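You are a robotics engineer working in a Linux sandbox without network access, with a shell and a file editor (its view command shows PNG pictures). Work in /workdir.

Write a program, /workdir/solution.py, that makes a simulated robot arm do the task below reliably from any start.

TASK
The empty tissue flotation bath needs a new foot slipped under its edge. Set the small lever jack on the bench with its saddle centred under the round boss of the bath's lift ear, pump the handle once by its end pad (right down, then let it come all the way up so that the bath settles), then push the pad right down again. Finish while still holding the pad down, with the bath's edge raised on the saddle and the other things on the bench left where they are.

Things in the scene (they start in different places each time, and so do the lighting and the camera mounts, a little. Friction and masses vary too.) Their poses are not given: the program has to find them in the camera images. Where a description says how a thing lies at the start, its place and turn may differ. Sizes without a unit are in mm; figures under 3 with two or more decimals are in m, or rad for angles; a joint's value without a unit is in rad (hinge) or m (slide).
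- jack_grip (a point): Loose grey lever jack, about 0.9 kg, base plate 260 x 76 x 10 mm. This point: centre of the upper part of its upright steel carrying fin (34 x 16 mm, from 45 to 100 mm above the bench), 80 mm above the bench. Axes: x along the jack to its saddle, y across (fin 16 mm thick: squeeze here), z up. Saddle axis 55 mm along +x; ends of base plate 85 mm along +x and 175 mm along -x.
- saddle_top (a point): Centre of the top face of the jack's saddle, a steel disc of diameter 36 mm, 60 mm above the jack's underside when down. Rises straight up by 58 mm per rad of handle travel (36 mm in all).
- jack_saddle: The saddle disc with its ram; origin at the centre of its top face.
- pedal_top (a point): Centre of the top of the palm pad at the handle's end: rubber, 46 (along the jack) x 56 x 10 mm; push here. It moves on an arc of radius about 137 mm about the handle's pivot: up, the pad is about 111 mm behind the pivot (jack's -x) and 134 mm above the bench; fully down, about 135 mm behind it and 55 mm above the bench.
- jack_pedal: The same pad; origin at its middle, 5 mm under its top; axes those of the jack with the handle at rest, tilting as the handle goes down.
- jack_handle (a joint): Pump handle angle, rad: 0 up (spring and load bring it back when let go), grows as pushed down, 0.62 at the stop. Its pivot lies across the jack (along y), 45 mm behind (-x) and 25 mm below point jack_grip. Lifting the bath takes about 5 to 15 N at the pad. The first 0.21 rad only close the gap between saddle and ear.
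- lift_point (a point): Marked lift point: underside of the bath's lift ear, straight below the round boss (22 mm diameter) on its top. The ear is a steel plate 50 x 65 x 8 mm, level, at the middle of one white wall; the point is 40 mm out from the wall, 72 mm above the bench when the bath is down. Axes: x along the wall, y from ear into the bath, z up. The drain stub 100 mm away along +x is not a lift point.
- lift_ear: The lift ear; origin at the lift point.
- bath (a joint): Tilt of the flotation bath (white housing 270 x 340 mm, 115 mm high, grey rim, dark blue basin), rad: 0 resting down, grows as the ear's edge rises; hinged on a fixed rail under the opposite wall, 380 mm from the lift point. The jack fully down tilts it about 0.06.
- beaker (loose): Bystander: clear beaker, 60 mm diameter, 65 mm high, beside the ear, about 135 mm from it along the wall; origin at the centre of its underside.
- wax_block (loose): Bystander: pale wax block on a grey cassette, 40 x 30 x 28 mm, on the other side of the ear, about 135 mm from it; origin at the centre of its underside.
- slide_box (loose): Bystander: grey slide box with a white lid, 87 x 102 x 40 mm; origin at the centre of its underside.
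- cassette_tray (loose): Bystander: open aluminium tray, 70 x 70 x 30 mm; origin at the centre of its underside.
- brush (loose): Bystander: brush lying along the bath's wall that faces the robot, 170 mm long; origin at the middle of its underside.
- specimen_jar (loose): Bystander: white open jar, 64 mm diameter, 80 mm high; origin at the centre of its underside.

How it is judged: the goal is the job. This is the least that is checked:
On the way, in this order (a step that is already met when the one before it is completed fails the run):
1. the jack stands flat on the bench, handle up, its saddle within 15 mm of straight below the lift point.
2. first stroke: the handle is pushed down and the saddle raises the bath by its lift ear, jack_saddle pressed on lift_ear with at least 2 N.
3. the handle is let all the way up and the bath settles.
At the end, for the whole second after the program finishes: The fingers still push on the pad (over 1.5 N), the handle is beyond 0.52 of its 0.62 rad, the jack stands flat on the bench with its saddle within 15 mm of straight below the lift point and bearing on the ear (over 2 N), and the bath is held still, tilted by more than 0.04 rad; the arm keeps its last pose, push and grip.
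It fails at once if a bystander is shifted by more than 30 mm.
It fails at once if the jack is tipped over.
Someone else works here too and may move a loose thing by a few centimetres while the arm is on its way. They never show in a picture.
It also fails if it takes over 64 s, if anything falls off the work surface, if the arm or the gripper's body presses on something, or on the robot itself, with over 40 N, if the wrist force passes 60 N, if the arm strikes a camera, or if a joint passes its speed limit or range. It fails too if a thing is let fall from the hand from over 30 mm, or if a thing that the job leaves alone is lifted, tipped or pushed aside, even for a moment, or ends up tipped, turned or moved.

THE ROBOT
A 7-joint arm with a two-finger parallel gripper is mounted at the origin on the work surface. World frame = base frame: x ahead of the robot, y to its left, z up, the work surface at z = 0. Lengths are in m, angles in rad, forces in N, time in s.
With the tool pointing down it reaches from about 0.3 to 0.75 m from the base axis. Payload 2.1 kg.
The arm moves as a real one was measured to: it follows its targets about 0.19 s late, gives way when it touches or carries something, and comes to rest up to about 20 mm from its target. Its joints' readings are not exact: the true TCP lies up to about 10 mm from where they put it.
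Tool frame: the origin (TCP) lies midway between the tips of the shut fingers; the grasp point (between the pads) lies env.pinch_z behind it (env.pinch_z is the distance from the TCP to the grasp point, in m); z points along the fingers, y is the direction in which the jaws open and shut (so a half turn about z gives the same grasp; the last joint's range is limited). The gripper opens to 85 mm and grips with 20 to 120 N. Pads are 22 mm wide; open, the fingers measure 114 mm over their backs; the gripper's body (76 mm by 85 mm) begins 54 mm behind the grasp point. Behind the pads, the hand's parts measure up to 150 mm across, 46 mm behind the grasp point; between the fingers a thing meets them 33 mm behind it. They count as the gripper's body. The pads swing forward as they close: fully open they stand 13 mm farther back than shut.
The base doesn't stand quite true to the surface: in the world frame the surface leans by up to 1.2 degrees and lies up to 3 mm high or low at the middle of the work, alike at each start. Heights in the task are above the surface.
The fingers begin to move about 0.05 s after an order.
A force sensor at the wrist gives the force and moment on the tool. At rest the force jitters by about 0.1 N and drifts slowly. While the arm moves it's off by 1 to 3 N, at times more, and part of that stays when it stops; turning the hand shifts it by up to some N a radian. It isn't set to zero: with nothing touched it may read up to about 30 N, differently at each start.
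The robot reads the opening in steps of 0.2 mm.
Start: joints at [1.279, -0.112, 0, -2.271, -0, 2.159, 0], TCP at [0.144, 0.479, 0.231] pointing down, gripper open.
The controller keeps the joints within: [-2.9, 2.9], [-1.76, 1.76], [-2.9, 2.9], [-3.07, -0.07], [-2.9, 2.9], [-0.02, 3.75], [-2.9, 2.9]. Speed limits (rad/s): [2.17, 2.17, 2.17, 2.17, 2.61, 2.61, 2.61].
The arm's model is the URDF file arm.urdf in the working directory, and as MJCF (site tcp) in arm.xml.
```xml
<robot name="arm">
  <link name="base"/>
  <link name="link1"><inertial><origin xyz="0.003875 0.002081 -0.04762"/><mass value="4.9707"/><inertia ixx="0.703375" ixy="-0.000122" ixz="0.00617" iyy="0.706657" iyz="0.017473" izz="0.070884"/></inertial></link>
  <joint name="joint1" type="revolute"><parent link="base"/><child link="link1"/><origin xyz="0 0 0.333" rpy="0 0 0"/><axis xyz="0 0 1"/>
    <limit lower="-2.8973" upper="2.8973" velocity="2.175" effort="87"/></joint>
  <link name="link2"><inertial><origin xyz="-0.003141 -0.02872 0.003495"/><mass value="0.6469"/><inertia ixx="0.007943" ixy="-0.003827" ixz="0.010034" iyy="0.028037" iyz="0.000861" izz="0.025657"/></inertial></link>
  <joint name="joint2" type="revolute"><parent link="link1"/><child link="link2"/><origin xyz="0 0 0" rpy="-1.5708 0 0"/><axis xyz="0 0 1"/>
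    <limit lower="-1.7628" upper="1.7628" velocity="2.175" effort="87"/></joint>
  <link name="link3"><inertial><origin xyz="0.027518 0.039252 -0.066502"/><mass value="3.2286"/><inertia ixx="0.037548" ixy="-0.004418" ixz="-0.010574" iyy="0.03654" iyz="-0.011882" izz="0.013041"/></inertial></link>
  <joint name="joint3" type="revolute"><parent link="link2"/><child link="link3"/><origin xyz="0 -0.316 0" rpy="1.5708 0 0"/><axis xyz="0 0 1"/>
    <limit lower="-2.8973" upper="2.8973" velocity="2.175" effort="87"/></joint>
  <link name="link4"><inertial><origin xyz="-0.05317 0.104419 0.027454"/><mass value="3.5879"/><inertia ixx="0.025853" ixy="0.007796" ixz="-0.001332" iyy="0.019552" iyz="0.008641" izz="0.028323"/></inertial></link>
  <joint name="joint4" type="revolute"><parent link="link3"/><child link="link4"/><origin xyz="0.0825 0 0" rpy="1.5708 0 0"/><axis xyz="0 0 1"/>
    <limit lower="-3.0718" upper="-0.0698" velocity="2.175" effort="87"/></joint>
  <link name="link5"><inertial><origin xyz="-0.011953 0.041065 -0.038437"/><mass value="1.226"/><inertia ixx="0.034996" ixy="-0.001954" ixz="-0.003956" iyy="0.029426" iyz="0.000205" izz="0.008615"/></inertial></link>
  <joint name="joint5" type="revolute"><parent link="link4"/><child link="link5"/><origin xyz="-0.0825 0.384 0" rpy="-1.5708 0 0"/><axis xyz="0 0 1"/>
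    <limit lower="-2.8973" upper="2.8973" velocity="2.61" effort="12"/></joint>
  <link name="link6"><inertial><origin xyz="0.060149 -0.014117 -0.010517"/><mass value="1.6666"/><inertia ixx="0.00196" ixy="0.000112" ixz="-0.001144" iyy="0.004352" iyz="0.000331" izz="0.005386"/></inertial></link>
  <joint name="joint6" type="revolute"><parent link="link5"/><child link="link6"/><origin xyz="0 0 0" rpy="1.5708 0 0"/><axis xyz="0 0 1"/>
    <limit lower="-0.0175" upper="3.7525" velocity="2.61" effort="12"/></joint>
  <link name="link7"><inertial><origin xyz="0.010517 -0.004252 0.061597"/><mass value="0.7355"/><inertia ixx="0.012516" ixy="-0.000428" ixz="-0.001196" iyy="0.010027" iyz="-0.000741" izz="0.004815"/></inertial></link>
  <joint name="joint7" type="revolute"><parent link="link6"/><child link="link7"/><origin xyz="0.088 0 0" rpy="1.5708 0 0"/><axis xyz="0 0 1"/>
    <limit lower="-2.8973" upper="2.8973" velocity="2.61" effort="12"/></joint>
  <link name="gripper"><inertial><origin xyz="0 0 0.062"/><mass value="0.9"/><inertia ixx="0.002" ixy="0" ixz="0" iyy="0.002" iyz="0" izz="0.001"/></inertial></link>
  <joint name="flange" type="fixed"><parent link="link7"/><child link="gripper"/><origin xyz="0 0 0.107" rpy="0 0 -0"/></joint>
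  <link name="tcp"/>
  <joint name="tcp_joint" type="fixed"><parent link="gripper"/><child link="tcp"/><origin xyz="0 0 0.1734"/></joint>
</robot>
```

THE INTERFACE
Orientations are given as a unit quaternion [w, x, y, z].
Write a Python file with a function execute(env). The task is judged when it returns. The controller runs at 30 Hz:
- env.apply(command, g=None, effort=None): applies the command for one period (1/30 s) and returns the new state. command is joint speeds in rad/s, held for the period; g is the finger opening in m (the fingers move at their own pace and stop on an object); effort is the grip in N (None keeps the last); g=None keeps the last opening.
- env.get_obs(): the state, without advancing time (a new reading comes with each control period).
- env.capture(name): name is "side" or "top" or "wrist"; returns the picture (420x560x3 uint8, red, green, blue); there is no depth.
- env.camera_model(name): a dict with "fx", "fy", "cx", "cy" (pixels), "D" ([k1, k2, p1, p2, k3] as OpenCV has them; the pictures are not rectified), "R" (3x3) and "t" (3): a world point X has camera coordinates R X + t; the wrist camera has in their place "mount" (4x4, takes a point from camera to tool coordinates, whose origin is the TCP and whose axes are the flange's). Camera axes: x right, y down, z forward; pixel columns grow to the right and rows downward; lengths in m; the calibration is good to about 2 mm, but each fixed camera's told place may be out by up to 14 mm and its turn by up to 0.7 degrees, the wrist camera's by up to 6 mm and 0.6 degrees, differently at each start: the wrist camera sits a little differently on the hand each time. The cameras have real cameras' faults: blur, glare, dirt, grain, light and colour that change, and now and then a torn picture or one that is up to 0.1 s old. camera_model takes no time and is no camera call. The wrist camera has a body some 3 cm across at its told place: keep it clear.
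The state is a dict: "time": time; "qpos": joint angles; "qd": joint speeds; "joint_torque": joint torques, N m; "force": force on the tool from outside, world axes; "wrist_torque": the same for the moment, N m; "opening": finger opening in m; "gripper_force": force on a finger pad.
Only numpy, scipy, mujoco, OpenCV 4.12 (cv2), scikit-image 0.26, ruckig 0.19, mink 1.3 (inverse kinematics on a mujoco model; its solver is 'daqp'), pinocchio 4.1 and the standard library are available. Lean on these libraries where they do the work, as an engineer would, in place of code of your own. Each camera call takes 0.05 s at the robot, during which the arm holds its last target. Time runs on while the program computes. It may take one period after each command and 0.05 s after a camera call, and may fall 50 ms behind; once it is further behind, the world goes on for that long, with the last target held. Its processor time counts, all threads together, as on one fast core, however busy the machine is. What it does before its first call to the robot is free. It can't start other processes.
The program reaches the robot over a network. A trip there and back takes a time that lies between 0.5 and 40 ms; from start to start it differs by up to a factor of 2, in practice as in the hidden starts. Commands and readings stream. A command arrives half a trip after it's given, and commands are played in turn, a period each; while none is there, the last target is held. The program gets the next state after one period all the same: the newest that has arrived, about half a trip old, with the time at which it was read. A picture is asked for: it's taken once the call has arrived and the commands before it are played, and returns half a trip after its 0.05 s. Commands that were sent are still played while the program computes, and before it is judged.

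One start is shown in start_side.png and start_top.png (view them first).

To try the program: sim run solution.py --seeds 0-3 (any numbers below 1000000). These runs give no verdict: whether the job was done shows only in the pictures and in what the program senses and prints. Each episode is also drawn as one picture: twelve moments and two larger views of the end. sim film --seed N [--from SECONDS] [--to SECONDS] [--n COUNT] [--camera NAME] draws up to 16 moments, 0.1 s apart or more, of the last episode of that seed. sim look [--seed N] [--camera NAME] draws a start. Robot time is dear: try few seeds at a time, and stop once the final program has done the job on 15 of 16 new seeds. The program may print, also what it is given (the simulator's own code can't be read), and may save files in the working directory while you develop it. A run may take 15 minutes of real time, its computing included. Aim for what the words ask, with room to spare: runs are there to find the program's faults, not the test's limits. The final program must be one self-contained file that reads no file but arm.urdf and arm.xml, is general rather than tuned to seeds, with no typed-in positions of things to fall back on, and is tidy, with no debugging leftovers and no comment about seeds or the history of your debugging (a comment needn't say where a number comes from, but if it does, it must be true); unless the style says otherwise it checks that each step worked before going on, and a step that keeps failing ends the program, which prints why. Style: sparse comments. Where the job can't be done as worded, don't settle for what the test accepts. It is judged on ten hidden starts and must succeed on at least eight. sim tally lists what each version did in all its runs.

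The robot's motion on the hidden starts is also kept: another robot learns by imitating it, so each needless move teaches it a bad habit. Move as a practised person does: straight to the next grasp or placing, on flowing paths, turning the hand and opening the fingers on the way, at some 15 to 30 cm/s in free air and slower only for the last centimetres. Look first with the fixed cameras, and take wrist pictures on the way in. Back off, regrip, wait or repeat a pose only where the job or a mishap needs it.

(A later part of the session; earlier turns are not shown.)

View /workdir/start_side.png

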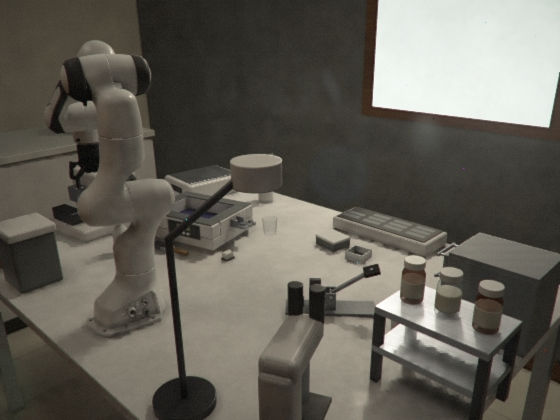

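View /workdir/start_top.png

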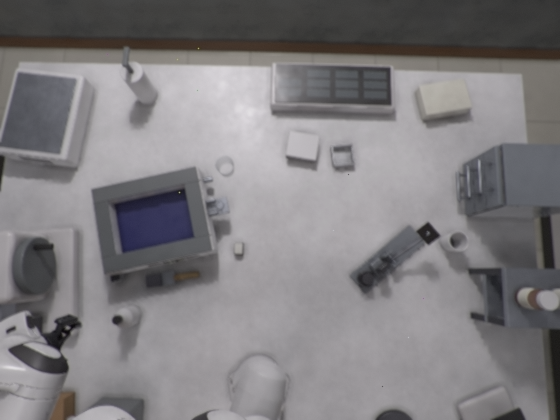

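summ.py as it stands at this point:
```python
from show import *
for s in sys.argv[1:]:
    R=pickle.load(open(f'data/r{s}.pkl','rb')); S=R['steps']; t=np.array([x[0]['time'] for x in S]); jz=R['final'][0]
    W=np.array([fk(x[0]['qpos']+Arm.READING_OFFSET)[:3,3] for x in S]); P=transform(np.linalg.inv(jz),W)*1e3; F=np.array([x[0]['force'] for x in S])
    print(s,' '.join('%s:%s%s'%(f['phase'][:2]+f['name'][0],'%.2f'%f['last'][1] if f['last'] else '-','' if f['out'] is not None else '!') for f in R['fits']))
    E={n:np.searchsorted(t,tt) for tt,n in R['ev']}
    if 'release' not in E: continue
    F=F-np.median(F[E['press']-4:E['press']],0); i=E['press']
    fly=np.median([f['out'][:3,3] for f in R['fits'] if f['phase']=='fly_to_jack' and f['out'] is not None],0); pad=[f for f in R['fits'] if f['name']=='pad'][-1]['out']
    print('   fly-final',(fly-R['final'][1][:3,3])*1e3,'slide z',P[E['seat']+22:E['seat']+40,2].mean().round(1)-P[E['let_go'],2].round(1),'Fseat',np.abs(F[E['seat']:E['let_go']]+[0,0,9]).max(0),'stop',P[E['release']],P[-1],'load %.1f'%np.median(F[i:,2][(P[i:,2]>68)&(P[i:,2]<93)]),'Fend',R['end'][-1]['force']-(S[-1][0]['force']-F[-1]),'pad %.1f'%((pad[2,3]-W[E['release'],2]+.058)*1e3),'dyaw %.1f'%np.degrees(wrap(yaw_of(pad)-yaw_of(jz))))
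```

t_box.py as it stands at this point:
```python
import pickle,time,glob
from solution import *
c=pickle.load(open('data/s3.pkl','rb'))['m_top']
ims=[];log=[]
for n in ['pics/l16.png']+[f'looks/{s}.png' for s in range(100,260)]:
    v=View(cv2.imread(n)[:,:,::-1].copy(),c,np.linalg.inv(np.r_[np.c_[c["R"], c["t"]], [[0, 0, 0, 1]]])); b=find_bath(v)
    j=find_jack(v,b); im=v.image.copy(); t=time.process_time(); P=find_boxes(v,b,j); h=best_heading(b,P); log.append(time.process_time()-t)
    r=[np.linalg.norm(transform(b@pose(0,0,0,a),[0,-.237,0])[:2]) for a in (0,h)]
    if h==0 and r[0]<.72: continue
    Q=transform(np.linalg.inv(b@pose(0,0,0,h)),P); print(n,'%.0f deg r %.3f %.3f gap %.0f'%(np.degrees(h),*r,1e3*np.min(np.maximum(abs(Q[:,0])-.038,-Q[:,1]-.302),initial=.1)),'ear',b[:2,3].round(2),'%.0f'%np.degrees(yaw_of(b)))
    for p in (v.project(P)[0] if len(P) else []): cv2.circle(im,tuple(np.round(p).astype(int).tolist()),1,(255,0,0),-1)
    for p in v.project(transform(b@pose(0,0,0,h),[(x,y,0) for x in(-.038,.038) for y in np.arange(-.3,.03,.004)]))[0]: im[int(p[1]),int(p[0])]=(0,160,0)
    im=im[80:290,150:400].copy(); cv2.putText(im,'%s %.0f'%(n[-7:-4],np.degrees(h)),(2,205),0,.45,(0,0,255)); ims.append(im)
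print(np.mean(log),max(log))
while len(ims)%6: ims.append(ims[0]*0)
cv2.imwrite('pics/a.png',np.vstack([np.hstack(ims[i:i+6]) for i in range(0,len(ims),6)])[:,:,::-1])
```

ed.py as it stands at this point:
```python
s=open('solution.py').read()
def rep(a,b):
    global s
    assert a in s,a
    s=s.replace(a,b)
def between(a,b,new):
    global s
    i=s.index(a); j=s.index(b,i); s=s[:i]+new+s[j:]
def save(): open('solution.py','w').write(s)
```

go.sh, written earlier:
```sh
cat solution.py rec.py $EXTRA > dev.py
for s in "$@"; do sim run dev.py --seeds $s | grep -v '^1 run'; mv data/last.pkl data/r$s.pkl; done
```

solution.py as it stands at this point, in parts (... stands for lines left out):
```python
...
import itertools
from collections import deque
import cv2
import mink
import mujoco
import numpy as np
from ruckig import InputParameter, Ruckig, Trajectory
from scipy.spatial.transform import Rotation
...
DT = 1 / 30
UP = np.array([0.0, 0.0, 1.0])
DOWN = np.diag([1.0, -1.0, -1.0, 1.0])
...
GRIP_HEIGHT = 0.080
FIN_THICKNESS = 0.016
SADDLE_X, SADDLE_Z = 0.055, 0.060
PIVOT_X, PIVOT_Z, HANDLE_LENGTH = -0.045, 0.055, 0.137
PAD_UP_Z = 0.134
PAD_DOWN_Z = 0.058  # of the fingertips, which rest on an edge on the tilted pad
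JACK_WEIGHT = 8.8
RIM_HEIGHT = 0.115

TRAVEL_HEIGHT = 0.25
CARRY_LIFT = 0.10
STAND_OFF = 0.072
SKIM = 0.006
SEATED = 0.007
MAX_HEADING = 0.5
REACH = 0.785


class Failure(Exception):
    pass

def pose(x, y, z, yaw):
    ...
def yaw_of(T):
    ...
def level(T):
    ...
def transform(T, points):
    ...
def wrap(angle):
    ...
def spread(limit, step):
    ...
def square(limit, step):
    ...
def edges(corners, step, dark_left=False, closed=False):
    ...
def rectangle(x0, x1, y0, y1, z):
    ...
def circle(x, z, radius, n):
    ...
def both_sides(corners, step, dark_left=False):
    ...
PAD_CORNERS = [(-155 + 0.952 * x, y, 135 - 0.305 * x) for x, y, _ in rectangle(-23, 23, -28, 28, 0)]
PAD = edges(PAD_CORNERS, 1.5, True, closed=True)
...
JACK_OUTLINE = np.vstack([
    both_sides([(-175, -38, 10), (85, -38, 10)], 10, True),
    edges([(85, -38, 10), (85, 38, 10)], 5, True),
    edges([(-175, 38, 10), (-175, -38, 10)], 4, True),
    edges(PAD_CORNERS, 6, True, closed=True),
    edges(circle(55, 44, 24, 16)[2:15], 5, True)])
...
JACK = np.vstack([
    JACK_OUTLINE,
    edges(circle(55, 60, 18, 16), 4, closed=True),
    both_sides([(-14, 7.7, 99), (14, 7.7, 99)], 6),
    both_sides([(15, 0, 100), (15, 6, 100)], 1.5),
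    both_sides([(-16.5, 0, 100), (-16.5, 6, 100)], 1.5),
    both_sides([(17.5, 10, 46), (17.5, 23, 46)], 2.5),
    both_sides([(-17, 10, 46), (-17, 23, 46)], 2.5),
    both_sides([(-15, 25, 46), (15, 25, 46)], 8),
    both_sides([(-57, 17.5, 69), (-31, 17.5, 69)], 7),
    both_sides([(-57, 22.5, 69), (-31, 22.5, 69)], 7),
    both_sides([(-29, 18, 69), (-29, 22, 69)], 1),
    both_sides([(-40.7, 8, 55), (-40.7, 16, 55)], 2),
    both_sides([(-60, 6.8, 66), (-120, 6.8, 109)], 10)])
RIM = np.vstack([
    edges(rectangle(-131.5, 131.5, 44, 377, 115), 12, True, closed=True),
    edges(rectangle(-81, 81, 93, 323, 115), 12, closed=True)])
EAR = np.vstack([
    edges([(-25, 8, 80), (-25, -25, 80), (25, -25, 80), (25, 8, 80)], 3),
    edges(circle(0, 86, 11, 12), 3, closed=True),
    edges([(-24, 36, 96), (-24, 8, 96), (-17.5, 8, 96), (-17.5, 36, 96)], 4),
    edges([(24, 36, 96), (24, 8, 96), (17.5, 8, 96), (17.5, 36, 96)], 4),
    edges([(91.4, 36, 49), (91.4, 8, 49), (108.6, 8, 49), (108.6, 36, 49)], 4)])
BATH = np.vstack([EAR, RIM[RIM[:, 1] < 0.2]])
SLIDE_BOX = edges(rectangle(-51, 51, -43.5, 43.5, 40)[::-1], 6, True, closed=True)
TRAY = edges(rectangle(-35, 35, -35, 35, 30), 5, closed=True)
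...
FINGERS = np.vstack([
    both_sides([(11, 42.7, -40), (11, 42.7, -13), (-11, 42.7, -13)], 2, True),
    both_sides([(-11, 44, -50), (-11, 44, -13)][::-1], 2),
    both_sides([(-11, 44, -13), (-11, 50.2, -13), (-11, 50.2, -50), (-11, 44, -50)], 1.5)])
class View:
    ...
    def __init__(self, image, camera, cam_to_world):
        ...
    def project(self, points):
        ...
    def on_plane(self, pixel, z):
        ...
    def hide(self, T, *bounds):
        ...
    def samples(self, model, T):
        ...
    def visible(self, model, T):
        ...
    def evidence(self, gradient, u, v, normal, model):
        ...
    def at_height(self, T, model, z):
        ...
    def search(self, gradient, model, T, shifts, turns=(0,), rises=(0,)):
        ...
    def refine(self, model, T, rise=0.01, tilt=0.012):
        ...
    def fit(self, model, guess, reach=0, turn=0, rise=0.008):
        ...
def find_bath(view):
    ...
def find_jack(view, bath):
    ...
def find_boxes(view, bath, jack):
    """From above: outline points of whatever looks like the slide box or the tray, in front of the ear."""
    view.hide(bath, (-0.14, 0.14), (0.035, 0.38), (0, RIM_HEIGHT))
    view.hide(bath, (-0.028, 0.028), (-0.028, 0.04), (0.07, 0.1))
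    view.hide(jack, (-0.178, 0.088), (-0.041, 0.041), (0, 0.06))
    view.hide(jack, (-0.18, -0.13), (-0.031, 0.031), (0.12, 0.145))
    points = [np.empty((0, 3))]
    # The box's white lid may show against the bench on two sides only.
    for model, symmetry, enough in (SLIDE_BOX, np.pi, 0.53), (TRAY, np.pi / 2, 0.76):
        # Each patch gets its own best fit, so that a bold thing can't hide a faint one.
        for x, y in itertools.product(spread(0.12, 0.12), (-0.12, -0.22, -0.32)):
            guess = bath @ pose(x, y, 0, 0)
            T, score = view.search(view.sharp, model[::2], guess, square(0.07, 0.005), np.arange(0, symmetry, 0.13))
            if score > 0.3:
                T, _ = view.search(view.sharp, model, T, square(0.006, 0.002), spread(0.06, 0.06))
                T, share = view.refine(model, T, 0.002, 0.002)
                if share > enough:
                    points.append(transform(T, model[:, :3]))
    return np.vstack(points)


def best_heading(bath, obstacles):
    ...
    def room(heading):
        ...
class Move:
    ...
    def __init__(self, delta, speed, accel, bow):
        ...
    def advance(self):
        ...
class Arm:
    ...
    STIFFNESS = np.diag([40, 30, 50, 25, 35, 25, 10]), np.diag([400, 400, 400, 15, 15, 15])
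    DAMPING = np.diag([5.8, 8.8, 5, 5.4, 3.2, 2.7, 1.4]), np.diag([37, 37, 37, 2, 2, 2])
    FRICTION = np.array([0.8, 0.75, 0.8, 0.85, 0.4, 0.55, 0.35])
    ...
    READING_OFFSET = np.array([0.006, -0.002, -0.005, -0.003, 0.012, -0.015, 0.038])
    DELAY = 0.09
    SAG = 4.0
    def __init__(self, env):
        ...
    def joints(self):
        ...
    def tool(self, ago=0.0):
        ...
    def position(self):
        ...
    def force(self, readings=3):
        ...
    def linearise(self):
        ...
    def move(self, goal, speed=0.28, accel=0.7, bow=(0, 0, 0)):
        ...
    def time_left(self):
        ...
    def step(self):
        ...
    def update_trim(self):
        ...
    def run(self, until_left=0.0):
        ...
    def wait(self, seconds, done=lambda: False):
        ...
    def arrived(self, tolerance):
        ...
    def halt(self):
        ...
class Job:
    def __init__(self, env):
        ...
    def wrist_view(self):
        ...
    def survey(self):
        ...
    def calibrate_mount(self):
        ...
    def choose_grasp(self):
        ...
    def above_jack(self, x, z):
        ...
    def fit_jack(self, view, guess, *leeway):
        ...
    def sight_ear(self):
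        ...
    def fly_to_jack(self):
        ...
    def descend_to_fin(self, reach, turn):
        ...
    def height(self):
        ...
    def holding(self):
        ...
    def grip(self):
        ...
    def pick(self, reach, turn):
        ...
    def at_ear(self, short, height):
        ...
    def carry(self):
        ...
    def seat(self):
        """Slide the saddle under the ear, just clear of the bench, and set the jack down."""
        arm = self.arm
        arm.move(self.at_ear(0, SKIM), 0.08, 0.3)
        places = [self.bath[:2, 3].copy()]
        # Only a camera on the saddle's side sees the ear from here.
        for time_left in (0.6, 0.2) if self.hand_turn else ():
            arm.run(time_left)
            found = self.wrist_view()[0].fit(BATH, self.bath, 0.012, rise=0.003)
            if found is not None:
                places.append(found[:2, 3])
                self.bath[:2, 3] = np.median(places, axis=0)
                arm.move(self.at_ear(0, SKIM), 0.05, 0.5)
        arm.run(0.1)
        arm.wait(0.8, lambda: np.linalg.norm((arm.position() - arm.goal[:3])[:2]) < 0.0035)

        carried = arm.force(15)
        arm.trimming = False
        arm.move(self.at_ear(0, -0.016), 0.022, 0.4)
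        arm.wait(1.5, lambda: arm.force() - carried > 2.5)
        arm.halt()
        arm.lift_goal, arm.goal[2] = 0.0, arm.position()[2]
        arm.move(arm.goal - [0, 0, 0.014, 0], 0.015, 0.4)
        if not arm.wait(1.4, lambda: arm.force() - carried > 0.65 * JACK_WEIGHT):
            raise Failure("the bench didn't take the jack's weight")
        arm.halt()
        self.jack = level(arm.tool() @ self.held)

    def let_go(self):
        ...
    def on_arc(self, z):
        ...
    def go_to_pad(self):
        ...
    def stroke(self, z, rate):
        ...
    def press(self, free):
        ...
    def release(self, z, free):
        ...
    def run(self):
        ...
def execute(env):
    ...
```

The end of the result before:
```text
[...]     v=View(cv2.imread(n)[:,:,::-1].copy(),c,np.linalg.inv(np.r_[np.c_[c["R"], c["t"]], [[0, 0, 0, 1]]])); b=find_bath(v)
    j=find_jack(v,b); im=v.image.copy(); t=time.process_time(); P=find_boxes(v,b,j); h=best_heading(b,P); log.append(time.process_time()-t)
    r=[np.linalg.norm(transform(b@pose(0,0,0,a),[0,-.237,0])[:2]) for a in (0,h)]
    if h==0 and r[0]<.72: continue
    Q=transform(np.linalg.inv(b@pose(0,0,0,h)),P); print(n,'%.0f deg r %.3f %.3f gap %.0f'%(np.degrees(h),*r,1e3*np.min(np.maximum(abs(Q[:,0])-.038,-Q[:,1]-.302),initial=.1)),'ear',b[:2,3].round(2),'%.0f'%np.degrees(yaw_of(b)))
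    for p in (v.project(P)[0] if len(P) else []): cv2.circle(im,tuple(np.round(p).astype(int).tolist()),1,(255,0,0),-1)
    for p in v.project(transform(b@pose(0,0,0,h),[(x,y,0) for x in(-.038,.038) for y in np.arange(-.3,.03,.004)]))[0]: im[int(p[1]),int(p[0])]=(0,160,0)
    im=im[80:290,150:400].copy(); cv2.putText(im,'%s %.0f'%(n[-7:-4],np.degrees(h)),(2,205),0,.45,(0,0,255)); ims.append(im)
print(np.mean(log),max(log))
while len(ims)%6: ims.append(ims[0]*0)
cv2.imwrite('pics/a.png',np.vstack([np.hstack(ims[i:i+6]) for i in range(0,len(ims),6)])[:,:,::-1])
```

```bash
cd /workdir && export OMP_NUM_THREADS=1 OPENBLAS_NUM_THREADS=1 && bash go.sh 16 && python summ.py 16; python t_box.py
```

```text
seed 16: ran (21.39 s, 0.26 s of it while the program computed)
  peaks (forces smoothed over 0.04 s; joint_speed as a share of its limit): {'wrist_N': 15.66, 'joint_speed': 0.68}; upsets: ['jack was moved 20 mm at 4.2 s']
  printed:
    A head -20 survey@0.0 calibr@0.0 fly_to@0.0 descen@3.9 grip@6.0 carry@6.4 seat@8.8 let_go@10.9 go_to_@11.8 press@12.8 releas@14.9 press@16.5 mis [array([0. , 2.2, 0. ])]
seed 16 drawn, picture: /workdir/pics/film_37_16.png
16 flb:0.80 flb:0.81 flb:0.87 dej:0.76 dej:0.84 dej:0.89 grj:0.87 seb:0.91 seb:0.87 leb:0.90 lej:0.90 rep:1.00
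   fly-final [ 0.8  0.7 -5.4] slide z 1.8000000000000043 Fseat [ 3.4  1.6 11.1] stop [-181.3    3.    57.1] [-178.7    2.4   57.3] load 9.6 Fend [-3.3  1.1 15.7] pad -3.2 dyaw 0.2
pics/l16.png -20 deg r 0.644 0.567 gap 23 ear [ 0.56 -0.02] 7
looks/105.png -13 deg r 0.685 0.635 gap 24 ear [0.62 0.1 ] 13
looks/110.png -14 deg r 0.682 0.628 gap 26 ear [0.57 0.18] 29
looks/111.png -3 deg r 0.633 0.622 gap 25 ear [0.55 0.01] 10
looks/124.png -7 deg r 0.703 0.677 gap 21 ear [0.59 0.12] 25
looks/135.png -4 deg r 0.793 0.779 gap 3 ear [0.64 0.23] 41
looks/137.png -3 deg r 0.778 0.768 gap 15 ear [0.64 0.19] 34
looks/138.png -10 deg r 0.647 0.611 gap 23 ear [0.54 0.14] 25
looks/163.png -24 deg r 0.751 0.660 gap 22 ear [0.63 0.15] 31
looks/177.png -19 deg r 0.700 0.629 gap 22 ear [0.6 0.1] 21
looks/183.png -3 deg r 0.635 0.624 gap 21 ear [0.6  0.09] 5
looks/189.png -14 deg r 0.777 0.725 gap 22 ear [0.66 0.12] 28
looks/197.png -1 deg r 0.654 0.649 gap 27 ear [0.59 0.14] 13
looks/206.png -6 deg r 0.664 0.641 gap 25 ear [0.59 0.17] 17
looks/208.png -6 deg r 0.703 0.681 gap 21 ear [0.63 0.07] 12
looks/212.png -10 deg r 0.637 0.600 gap 27 ear [0.54 0.15] 25
looks/219.png -16 deg r 0.673 0.618 gap 23 ear [0.56 0.04] 23
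looks/221.png -17 deg r 0.655 0.588 gap 20 ear [0.55 0.19] 26
looks/227.png -3 deg r 0.645 0.634 gap 23 ear [0.57 0.08] 14
looks/228.png -19 deg r 0.712 0.638 gap 23 ear [0.64 0.14] 17
looks/234.png -7 deg r 0.662 0.635 gap 23 ear [0.59 0.04] 10
looks/236.png 0 deg r 0.733 0.733 gap 24 ear [0.61 0.21] 31
looks/244.png -4 deg r 0.660 0.644 gap 22 ear [0.56 0.19] 25
looks/252.png -11 deg r 0.709 0.666 gap 24 ear [0.63 0.02] 11
looks/253.png -9 deg r 0.609 0.576 gap 24 ear [0.53 0.18] 20
looks/259.png -14 deg r 0.718 0.665 gap 25 ear [0.62 0.11] 23
0.24460977631677025 0.3234204620000014
```

View /workdir/pics/film_37_16.png

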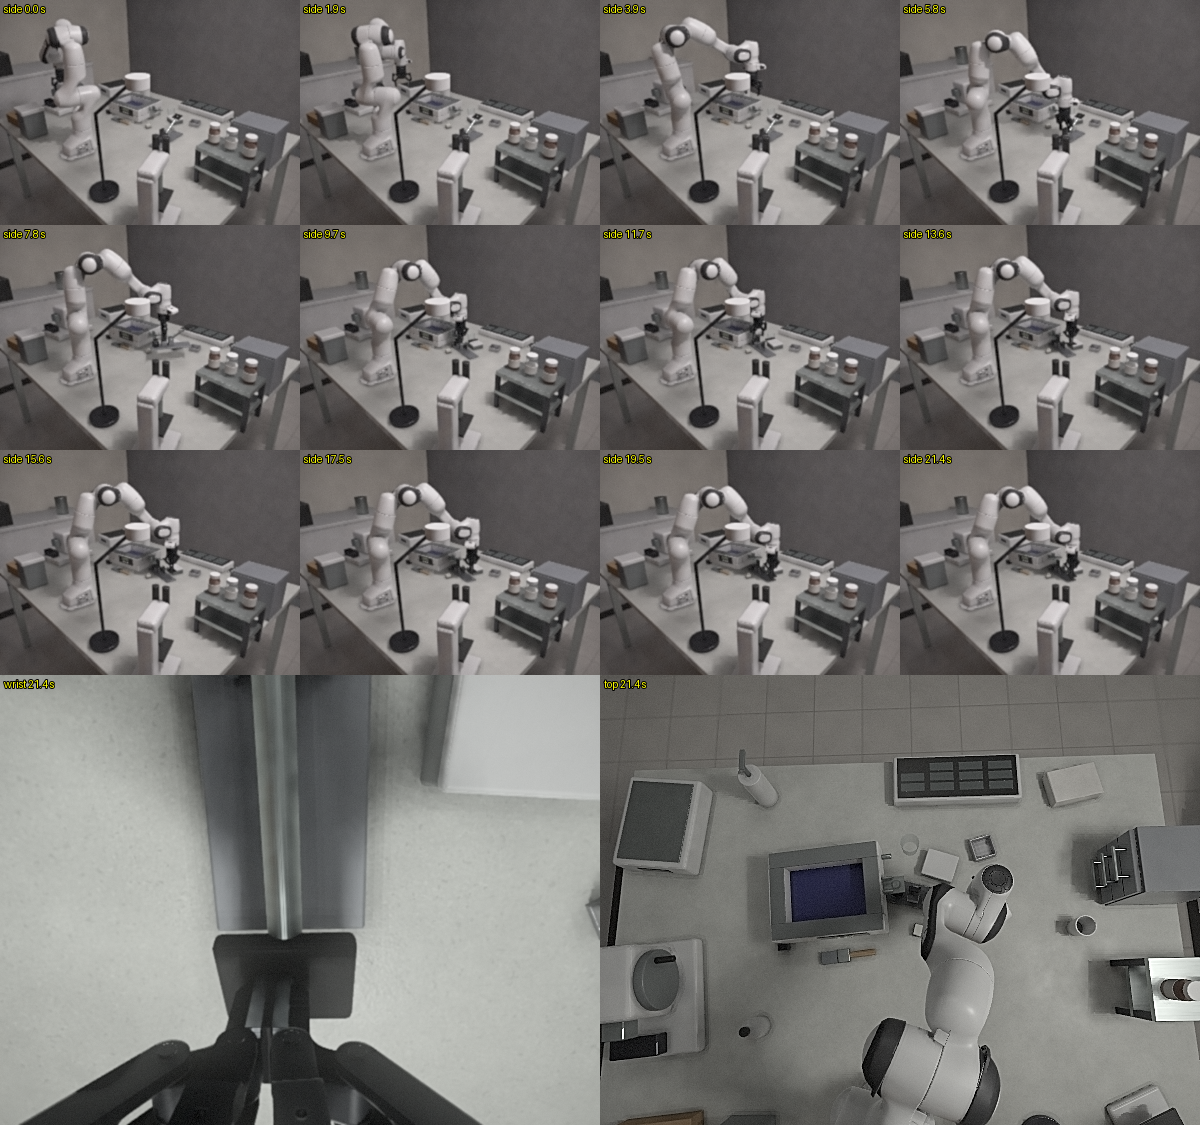

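```bash
cd /workdir && export OMP_NUM_THREADS=1 OPENBLAS_NUM_THREADS=1 && bash go.sh 163 135 && python summ.py 163 135
```

```text
seed 163: ran (22.68 s, 0.25 s of it while the program computed)
  peaks (forces smoothed over 0.04 s; joint_speed as a share of its limit): {'wrist_N': 14.63, 'joint_speed': 0.7}
  printed:
    A head -24 survey@0.0 calibr@0.0 fly_to@0.0 descen@4.2 grip@6.3 carry@6.7 seat@9.6 let_go@12.3 go_to_@13.2 press@14.1 releas@16.2 press@17.8 mis [array([-1.8, -0.4,  0. ])]
seed 163 drawn, picture: /workdir/pics/film_38_163.png
seed 135: ran (22.47 s, 0.17 s of it while the program computed)
  peaks (forces smoothed over 0.04 s; joint_speed as a share of its limit): {'wrist_N': 14.19, 'joint_speed': 0.45}
  printed:
    A head -29 survey@0.0 calibr@0.0 fly_to@0.0 descen@4.0 grip@6.1 carry@6.5 seat@9.1 let_go@12.0 go_to_@12.9 press@13.8 releas@15.9 press@17.5 mis [array([ 0.1, -0.2,  0. ])]
seed 135 drawn, picture: /workdir/pics/film_39_135.png
163 flb:0.80 flb:0.76 dej:0.37! dej:0.88 dej:0.90 grj:0.84 seb:0.94 seb:0.89 leb:0.93 lej:0.89 rep:1.00
   fly-final [-3.5 -4.7  9.8] slide z 4.399999999999999 Fseat [2.3 3.5 5.4] stop [-182.1    2.9   57.7] [-179.     2.2   58. ] load 8.5 Fend [-2.3 -0.2 14.5] pad -3.9 dyaw -0.1
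135 flb:0.76 flb:0.78 flb:0.75 dej:0.82 dej:0.87 dej:0.85 grj:0.85 seb:0.80 seb:0.87 leb:0.92 lej:0.72 rep:0.97
   fly-final [ 1.1 -0.5 -0.2] slide z 8.099999999999994 Fseat [ 4.7  6.4 15.9] stop [-185.2    3.    56.7] [-182.     2.6   57. ] load 9.1 Fend [-2.2 -1.4 14.2] pad -3.6 dyaw -0.2
```

View /workdir/pics/film_39_135.png

```bash
cd /workdir && export OMP_NUM_THREADS=1 OPENBLAS_NUM_THREADS=1 && cat > t_h.py <<'E'
import pickle,sys
from solution import *
ims=[]
for s in sys.argv[1:]:
    R=pickle.load(open(f'data/r{s}.pkl','rb')); c=R['camtop']; im=[i for n,i in R['top'] if n=='top'][-1]
    v=View(im.copy(),c,np.linalg.inv(np.r_[np.c_[c["R"], c["t"]], [[0, 0, 0, 1]]])); b=find_bath(v)
    j=find_jack(v,b); im=v.image.copy(); P=find_boxes(v,b,j); h=best_heading(b,P); print(s,np.degrees(h),b[:2,3])
    for a in spread(.5,.1):
        Q=transform(np.linalg.inv(b@pose(0,0,0,a)),P); print('  %.0f gap %.0f r %.3f'%(np.degrees(a),1e3*np.min(np.maximum(abs(Q[:,0])-.038,-Q[:,1]-.302),initial=.1),np.linalg.norm(transform(b@pose(0,0,0,a),[0,-.237,0])[:2])))
    for p in (v.project(P)[0] if len(P) else []): cv2.circle(im,tuple(np.round(p).astype(int).tolist()),1,(255,0,0),-1)
    for p in v.project(transform(b@pose(0,0,0,h),[(x,y,0) for x in(-.038,.038) for y in np.arange(-.3,.03,.004)]))[0]: im[int(p[1]),int(p[0])]=(0,160,0)
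    ims.append(np.hstack([cv2.resize(x[80:290,150:400],None,fx=2.5,fy=2.5,interpolation=cv2.INTER_CUBIC) for x in (im,R['endpics'][1])]))
cv2.imwrite('pics/a.png',np.vstack(ims)[:,:,::-1])
E
python t_h.py 135 163; python show.py 135 >/dev/null; python t_h.py 135 163 > /dev/null
```

View /workdir/pics/a.png

View /workdir/pics/b.png

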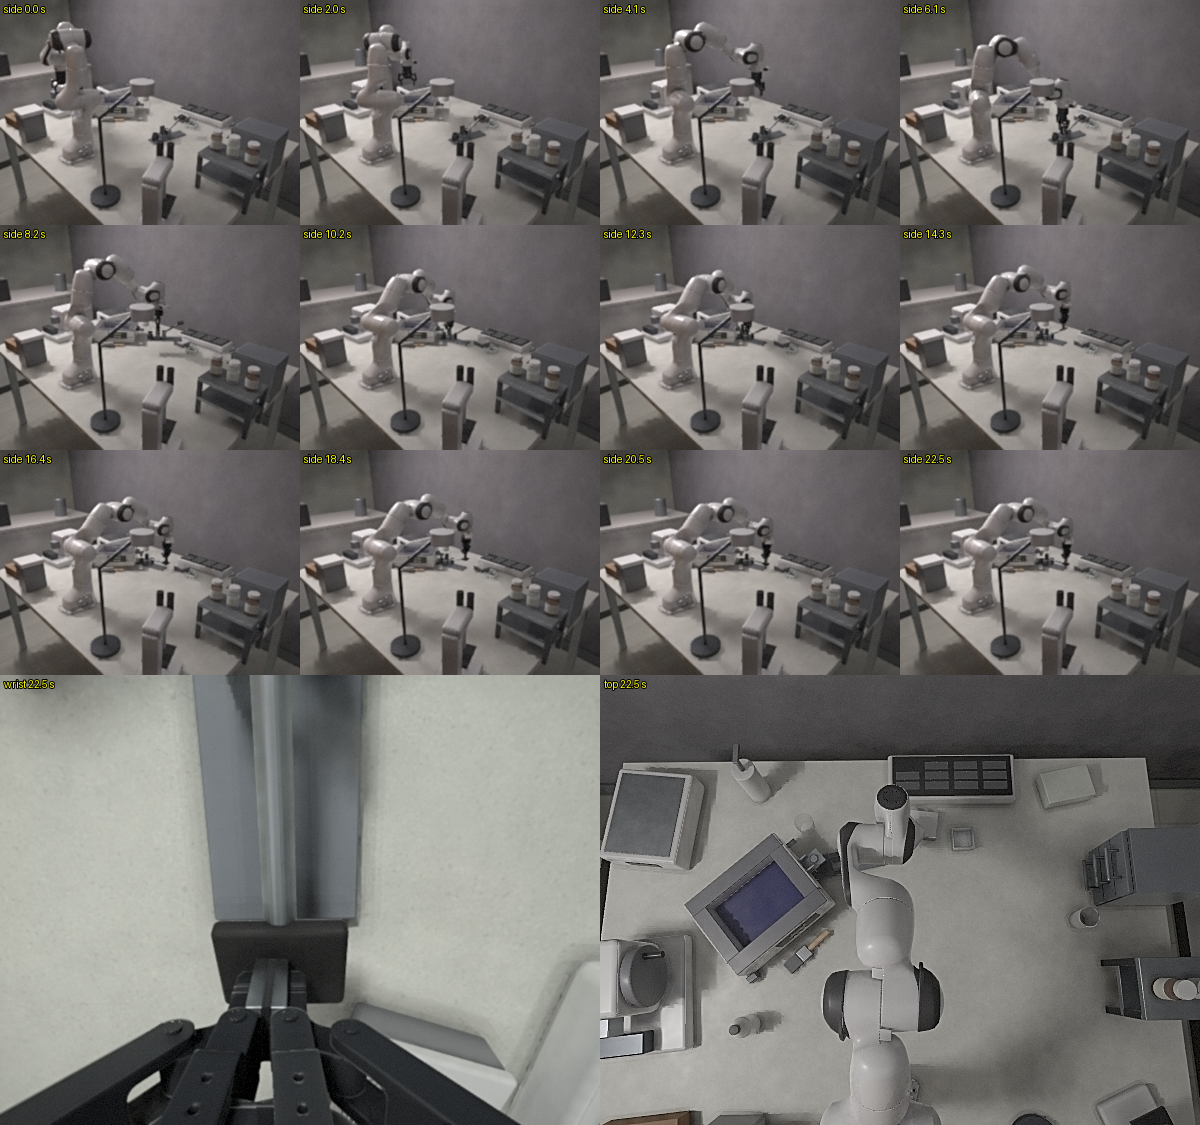

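```text
135 -28.64788975654116 [0.66288401 0.19563316]
  -29 gap -3 r 0.709
  -23 gap -19 r 0.732
  -17 gap -19 r 0.754
  -11 gap -11 r 0.775
  -6 gap 0 r 0.795
  0 gap 13 r 0.815
  6 gap 34 r 0.832
  11 gap 65 r 0.849
  17 gap 95 r 0.864
  23 gap 100 r 0.878
  29 gap 100 r 0.890
163 -24.35070629305999 [0.63451845 0.15750565]
  -29 gap 38 r 0.637
  -23 gap 15 r 0.660
  -17 gap -13 r 0.683
  -11 gap -37 r 0.706
  -6 gap -36 r 0.727
  0 gap -35 r 0.748
  6 gap -38 r 0.767
  11 gap -23 r 0.786
  17 gap 4 r 0.803
  23 gap 9 r 0.819
  29 gap 9 r 0.833
```

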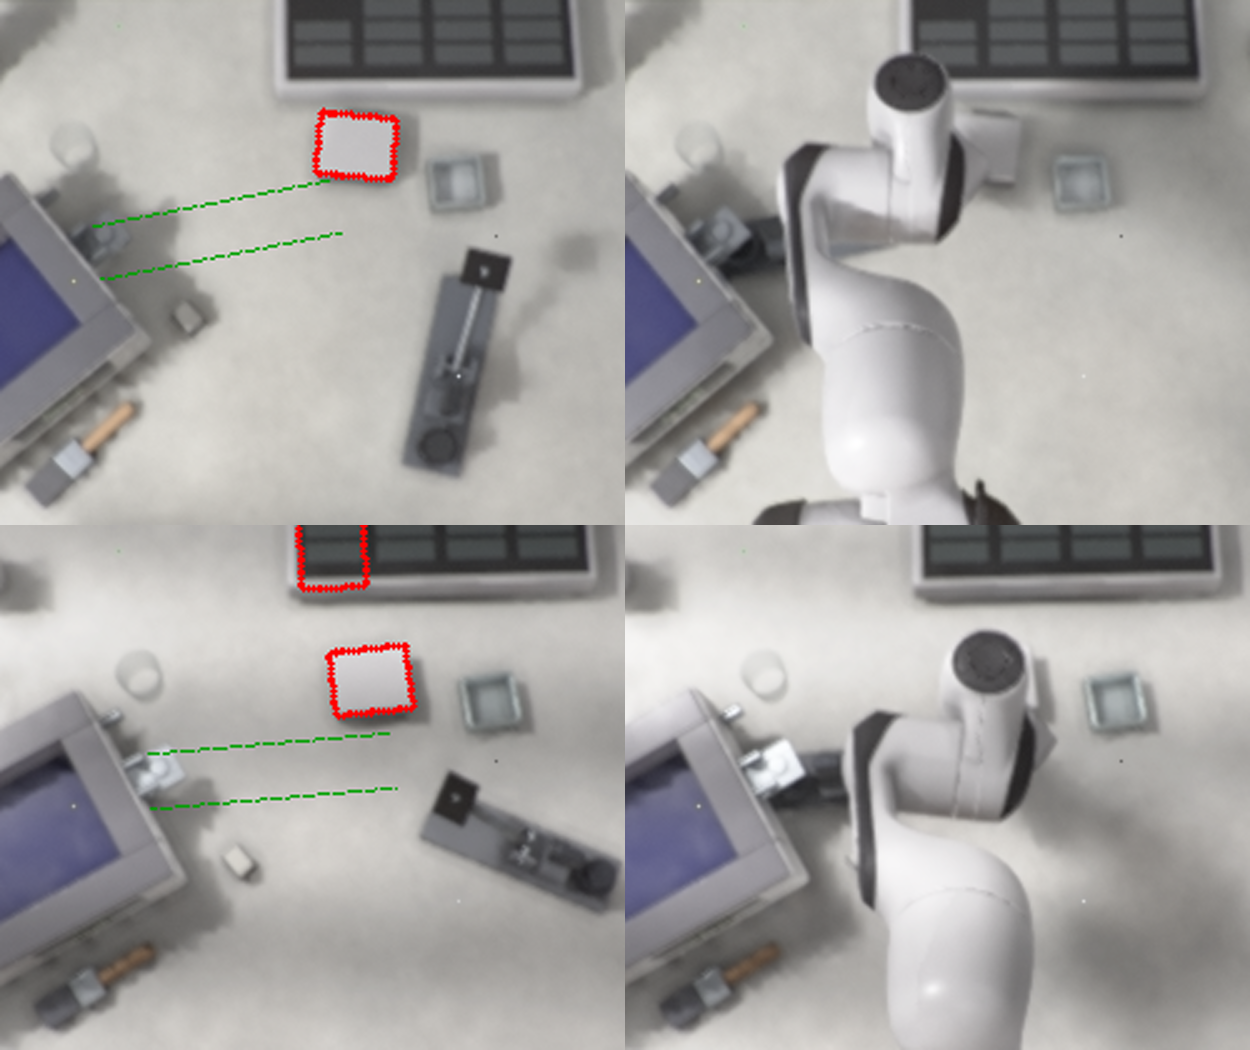

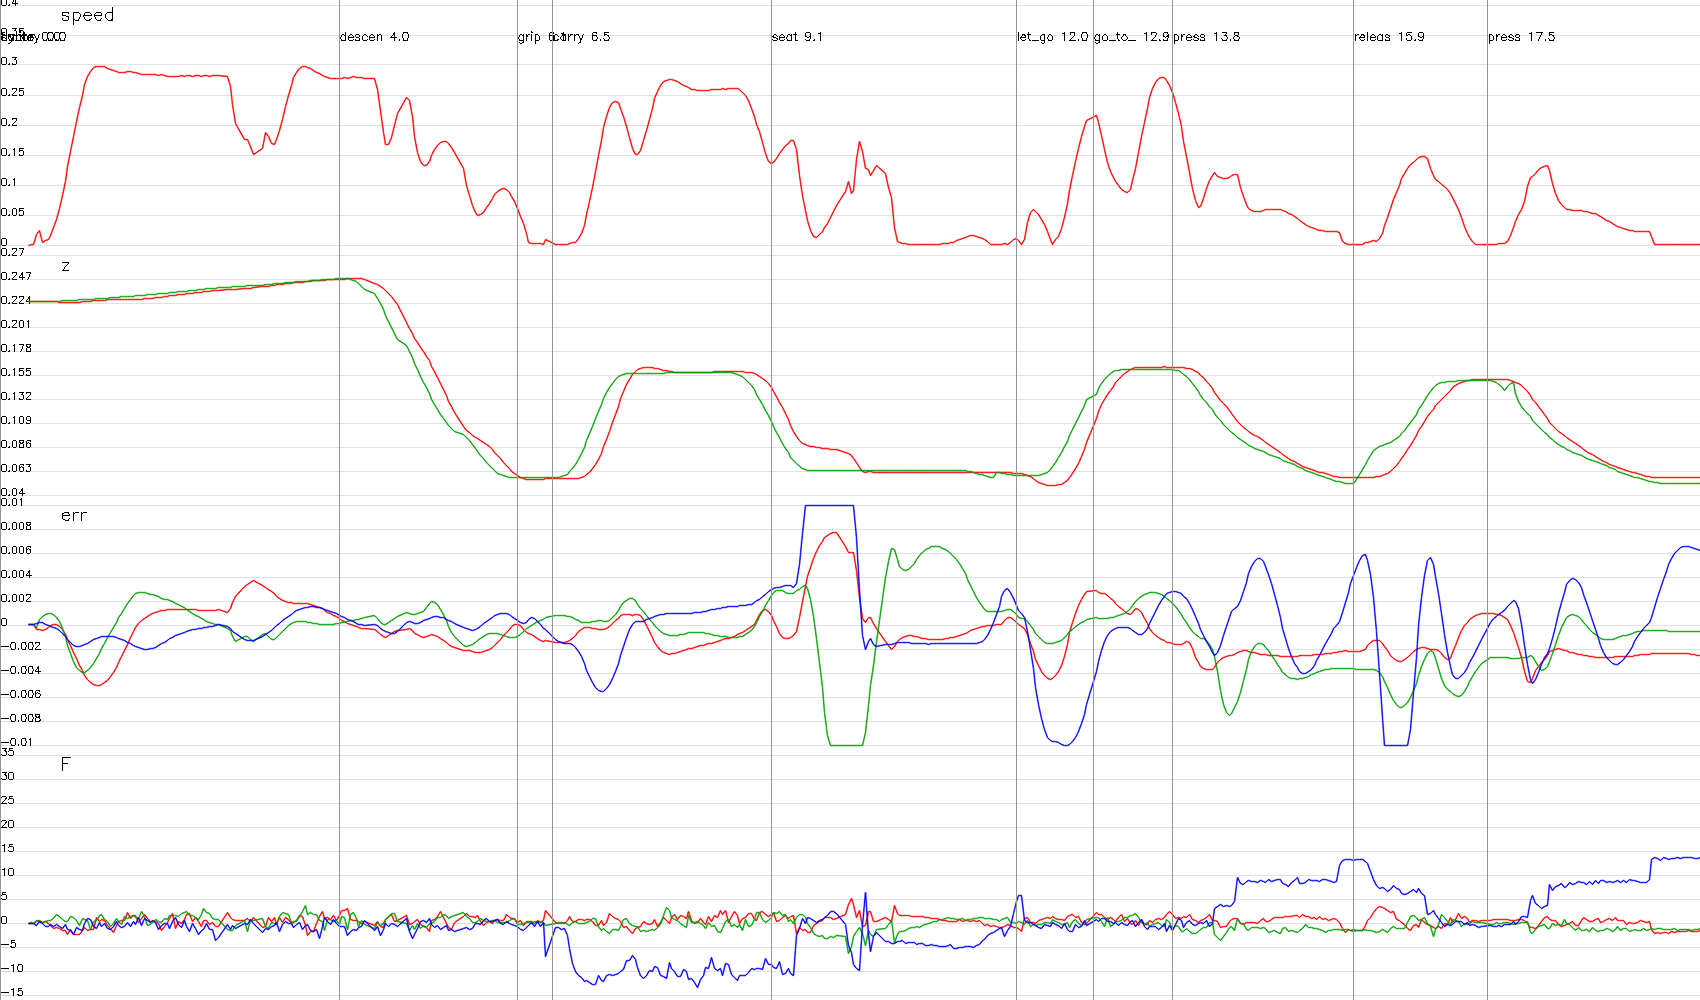

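```bash
cd /workdir && export OMP_NUM_THREADS=1 OPENBLAS_NUM_THREADS=1 && sim tally | tail -3; python - <<'E'
from ed import *
rep('MAX_HEADING = 0.5','MAX_HEADING = 0.625')
rep('''        for x, y in itertools.product(spread(0.12, 0.12), (-0.12, -0.22, -0.32)):
            guess = bath @ pose(x, y, 0, 0)
            T, score = view.search(view.sharp, model[::2], guess, square(0.07, 0.005), np.arange(0, symmetry, 0.13))
''','''        for bearing, distance in itertools.product((-0.6, -0.2, 0.2, 0.6), (0.14, 0.23, 0.32)):
            guess = bath @ pose(0, 0, 0, bearing) @ pose(0, -distance, 0, 0)
            T, score = view.search(view.sharp, model[::2], guess, square(0.07, 0.005), np.arange(0, symmetry, 0.13))
''')
rep('''        arm.wait(0.8, lambda: np.linalg.norm((arm.position() - arm.goal[:3])[:2]) < 0.0035)
''','''        arm.wait(0.8, lambda: np.linalg.norm((arm.position() - arm.goal[:3])[:2]) < 0.0035)
        if arm.position()[2] - arm.goal[2] > 0.012:
            raise Failure("the jack has come down on something")
''')
save()
E
python t_h.py 135 163 16| grep -v gap; python t_box.py
```

View /workdir/pics/a.png

```text
version 9, dev.py: 6 runs, on seeds 4,6,11,15-17; peak wrist force 60 N, highest fall 0 mm, largest shift of a thing to be left alone 0 mm
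version 10, dev.py: 3 runs, on seeds 16,135,163; peak wrist force 16 N, highest fall 0 mm, largest shift of a thing to be left alone 1 mm
The program as it stands hasn't run.
135 -34.3774677078494 [0.66288401 0.19563316]
163 -24.35070629305999 [0.63451845 0.15750565]
16 -20.053522829578814 [ 0.58395496 -0.03454637]
pics/l16.png -20 deg r 0.644 0.567 gap 23 ear [ 0.56 -0.02] 7
looks/105.png -13 deg r 0.685 0.635 gap 24 ear [0.62 0.1 ] 13
looks/110.png -14 deg r 0.682 0.628 gap 27 ear [0.57 0.18] 29
looks/111.png -3 deg r 0.633 0.622 gap 25 ear [0.55 0.01] 10
looks/124.png -7 deg r 0.703 0.677 gap 21 ear [0.59 0.12] 25
looks/135.png -34 deg r 0.793 0.664 gap 22 ear [0.64 0.23] 41
looks/137.png -30 deg r 0.778 0.664 gap 20 ear [0.64 0.19] 34
looks/138.png -10 deg r 0.647 0.611 gap 24 ear [0.54 0.14] 25
looks/163.png -24 deg r 0.751 0.660 gap 22 ear [0.63 0.15] 31
looks/177.png -19 deg r 0.700 0.629 gap 22 ear [0.6 0.1] 21
looks/183.png -3 deg r 0.635 0.624 gap 21 ear [0.6  0.09] 5
looks/189.png -17 deg r 0.777 0.714 gap 20 ear [0.66 0.12] 28
looks/197.png -1 deg r 0.654 0.649 gap 27 ear [0.59 0.14] 13
looks/206.png -6 deg r 0.664 0.641 gap 25 ear [0.59 0.17] 17
looks/208.png -6 deg r 0.703 0.681 gap 20 ear [0.63 0.07] 12
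looks/212.png -10 deg r 0.637 0.600 gap 27 ear [0.54 0.15] 25
looks/219.png -16 deg r 0.673 0.618 gap 23 ear [0.56 0.04] 23
looks/221.png -17 deg r 0.655 0.588 gap 20 ear [0.55 0.19] 26
looks/227.png -3 deg r 0.645 0.634 gap 25 ear [0.57 0.08] 14
looks/228.png -19 deg r 0.712 0.638 gap 23 ear [0.64 0.14] 17
looks/234.png -7 deg r 0.662 0.635 gap 23 ear [0.59 0.04] 10
looks/236.png 0 deg r 0.733 0.733 gap 100 ear [0.61 0.21] 31
looks/244.png -4 deg r 0.660 0.644 gap 22 ear [0.56 0.19] 25
looks/252.png -17 deg r 0.709 0.643 gap 20 ear [0.63 0.02] 11
looks/253.png -9 deg r 0.609 0.576 gap 24 ear [0.53 0.18] 20
looks/259.png -13 deg r 0.718 0.671 gap 20 ear [0.62 0.11] 23
0.3167030057142853 0.3778847690000049
```

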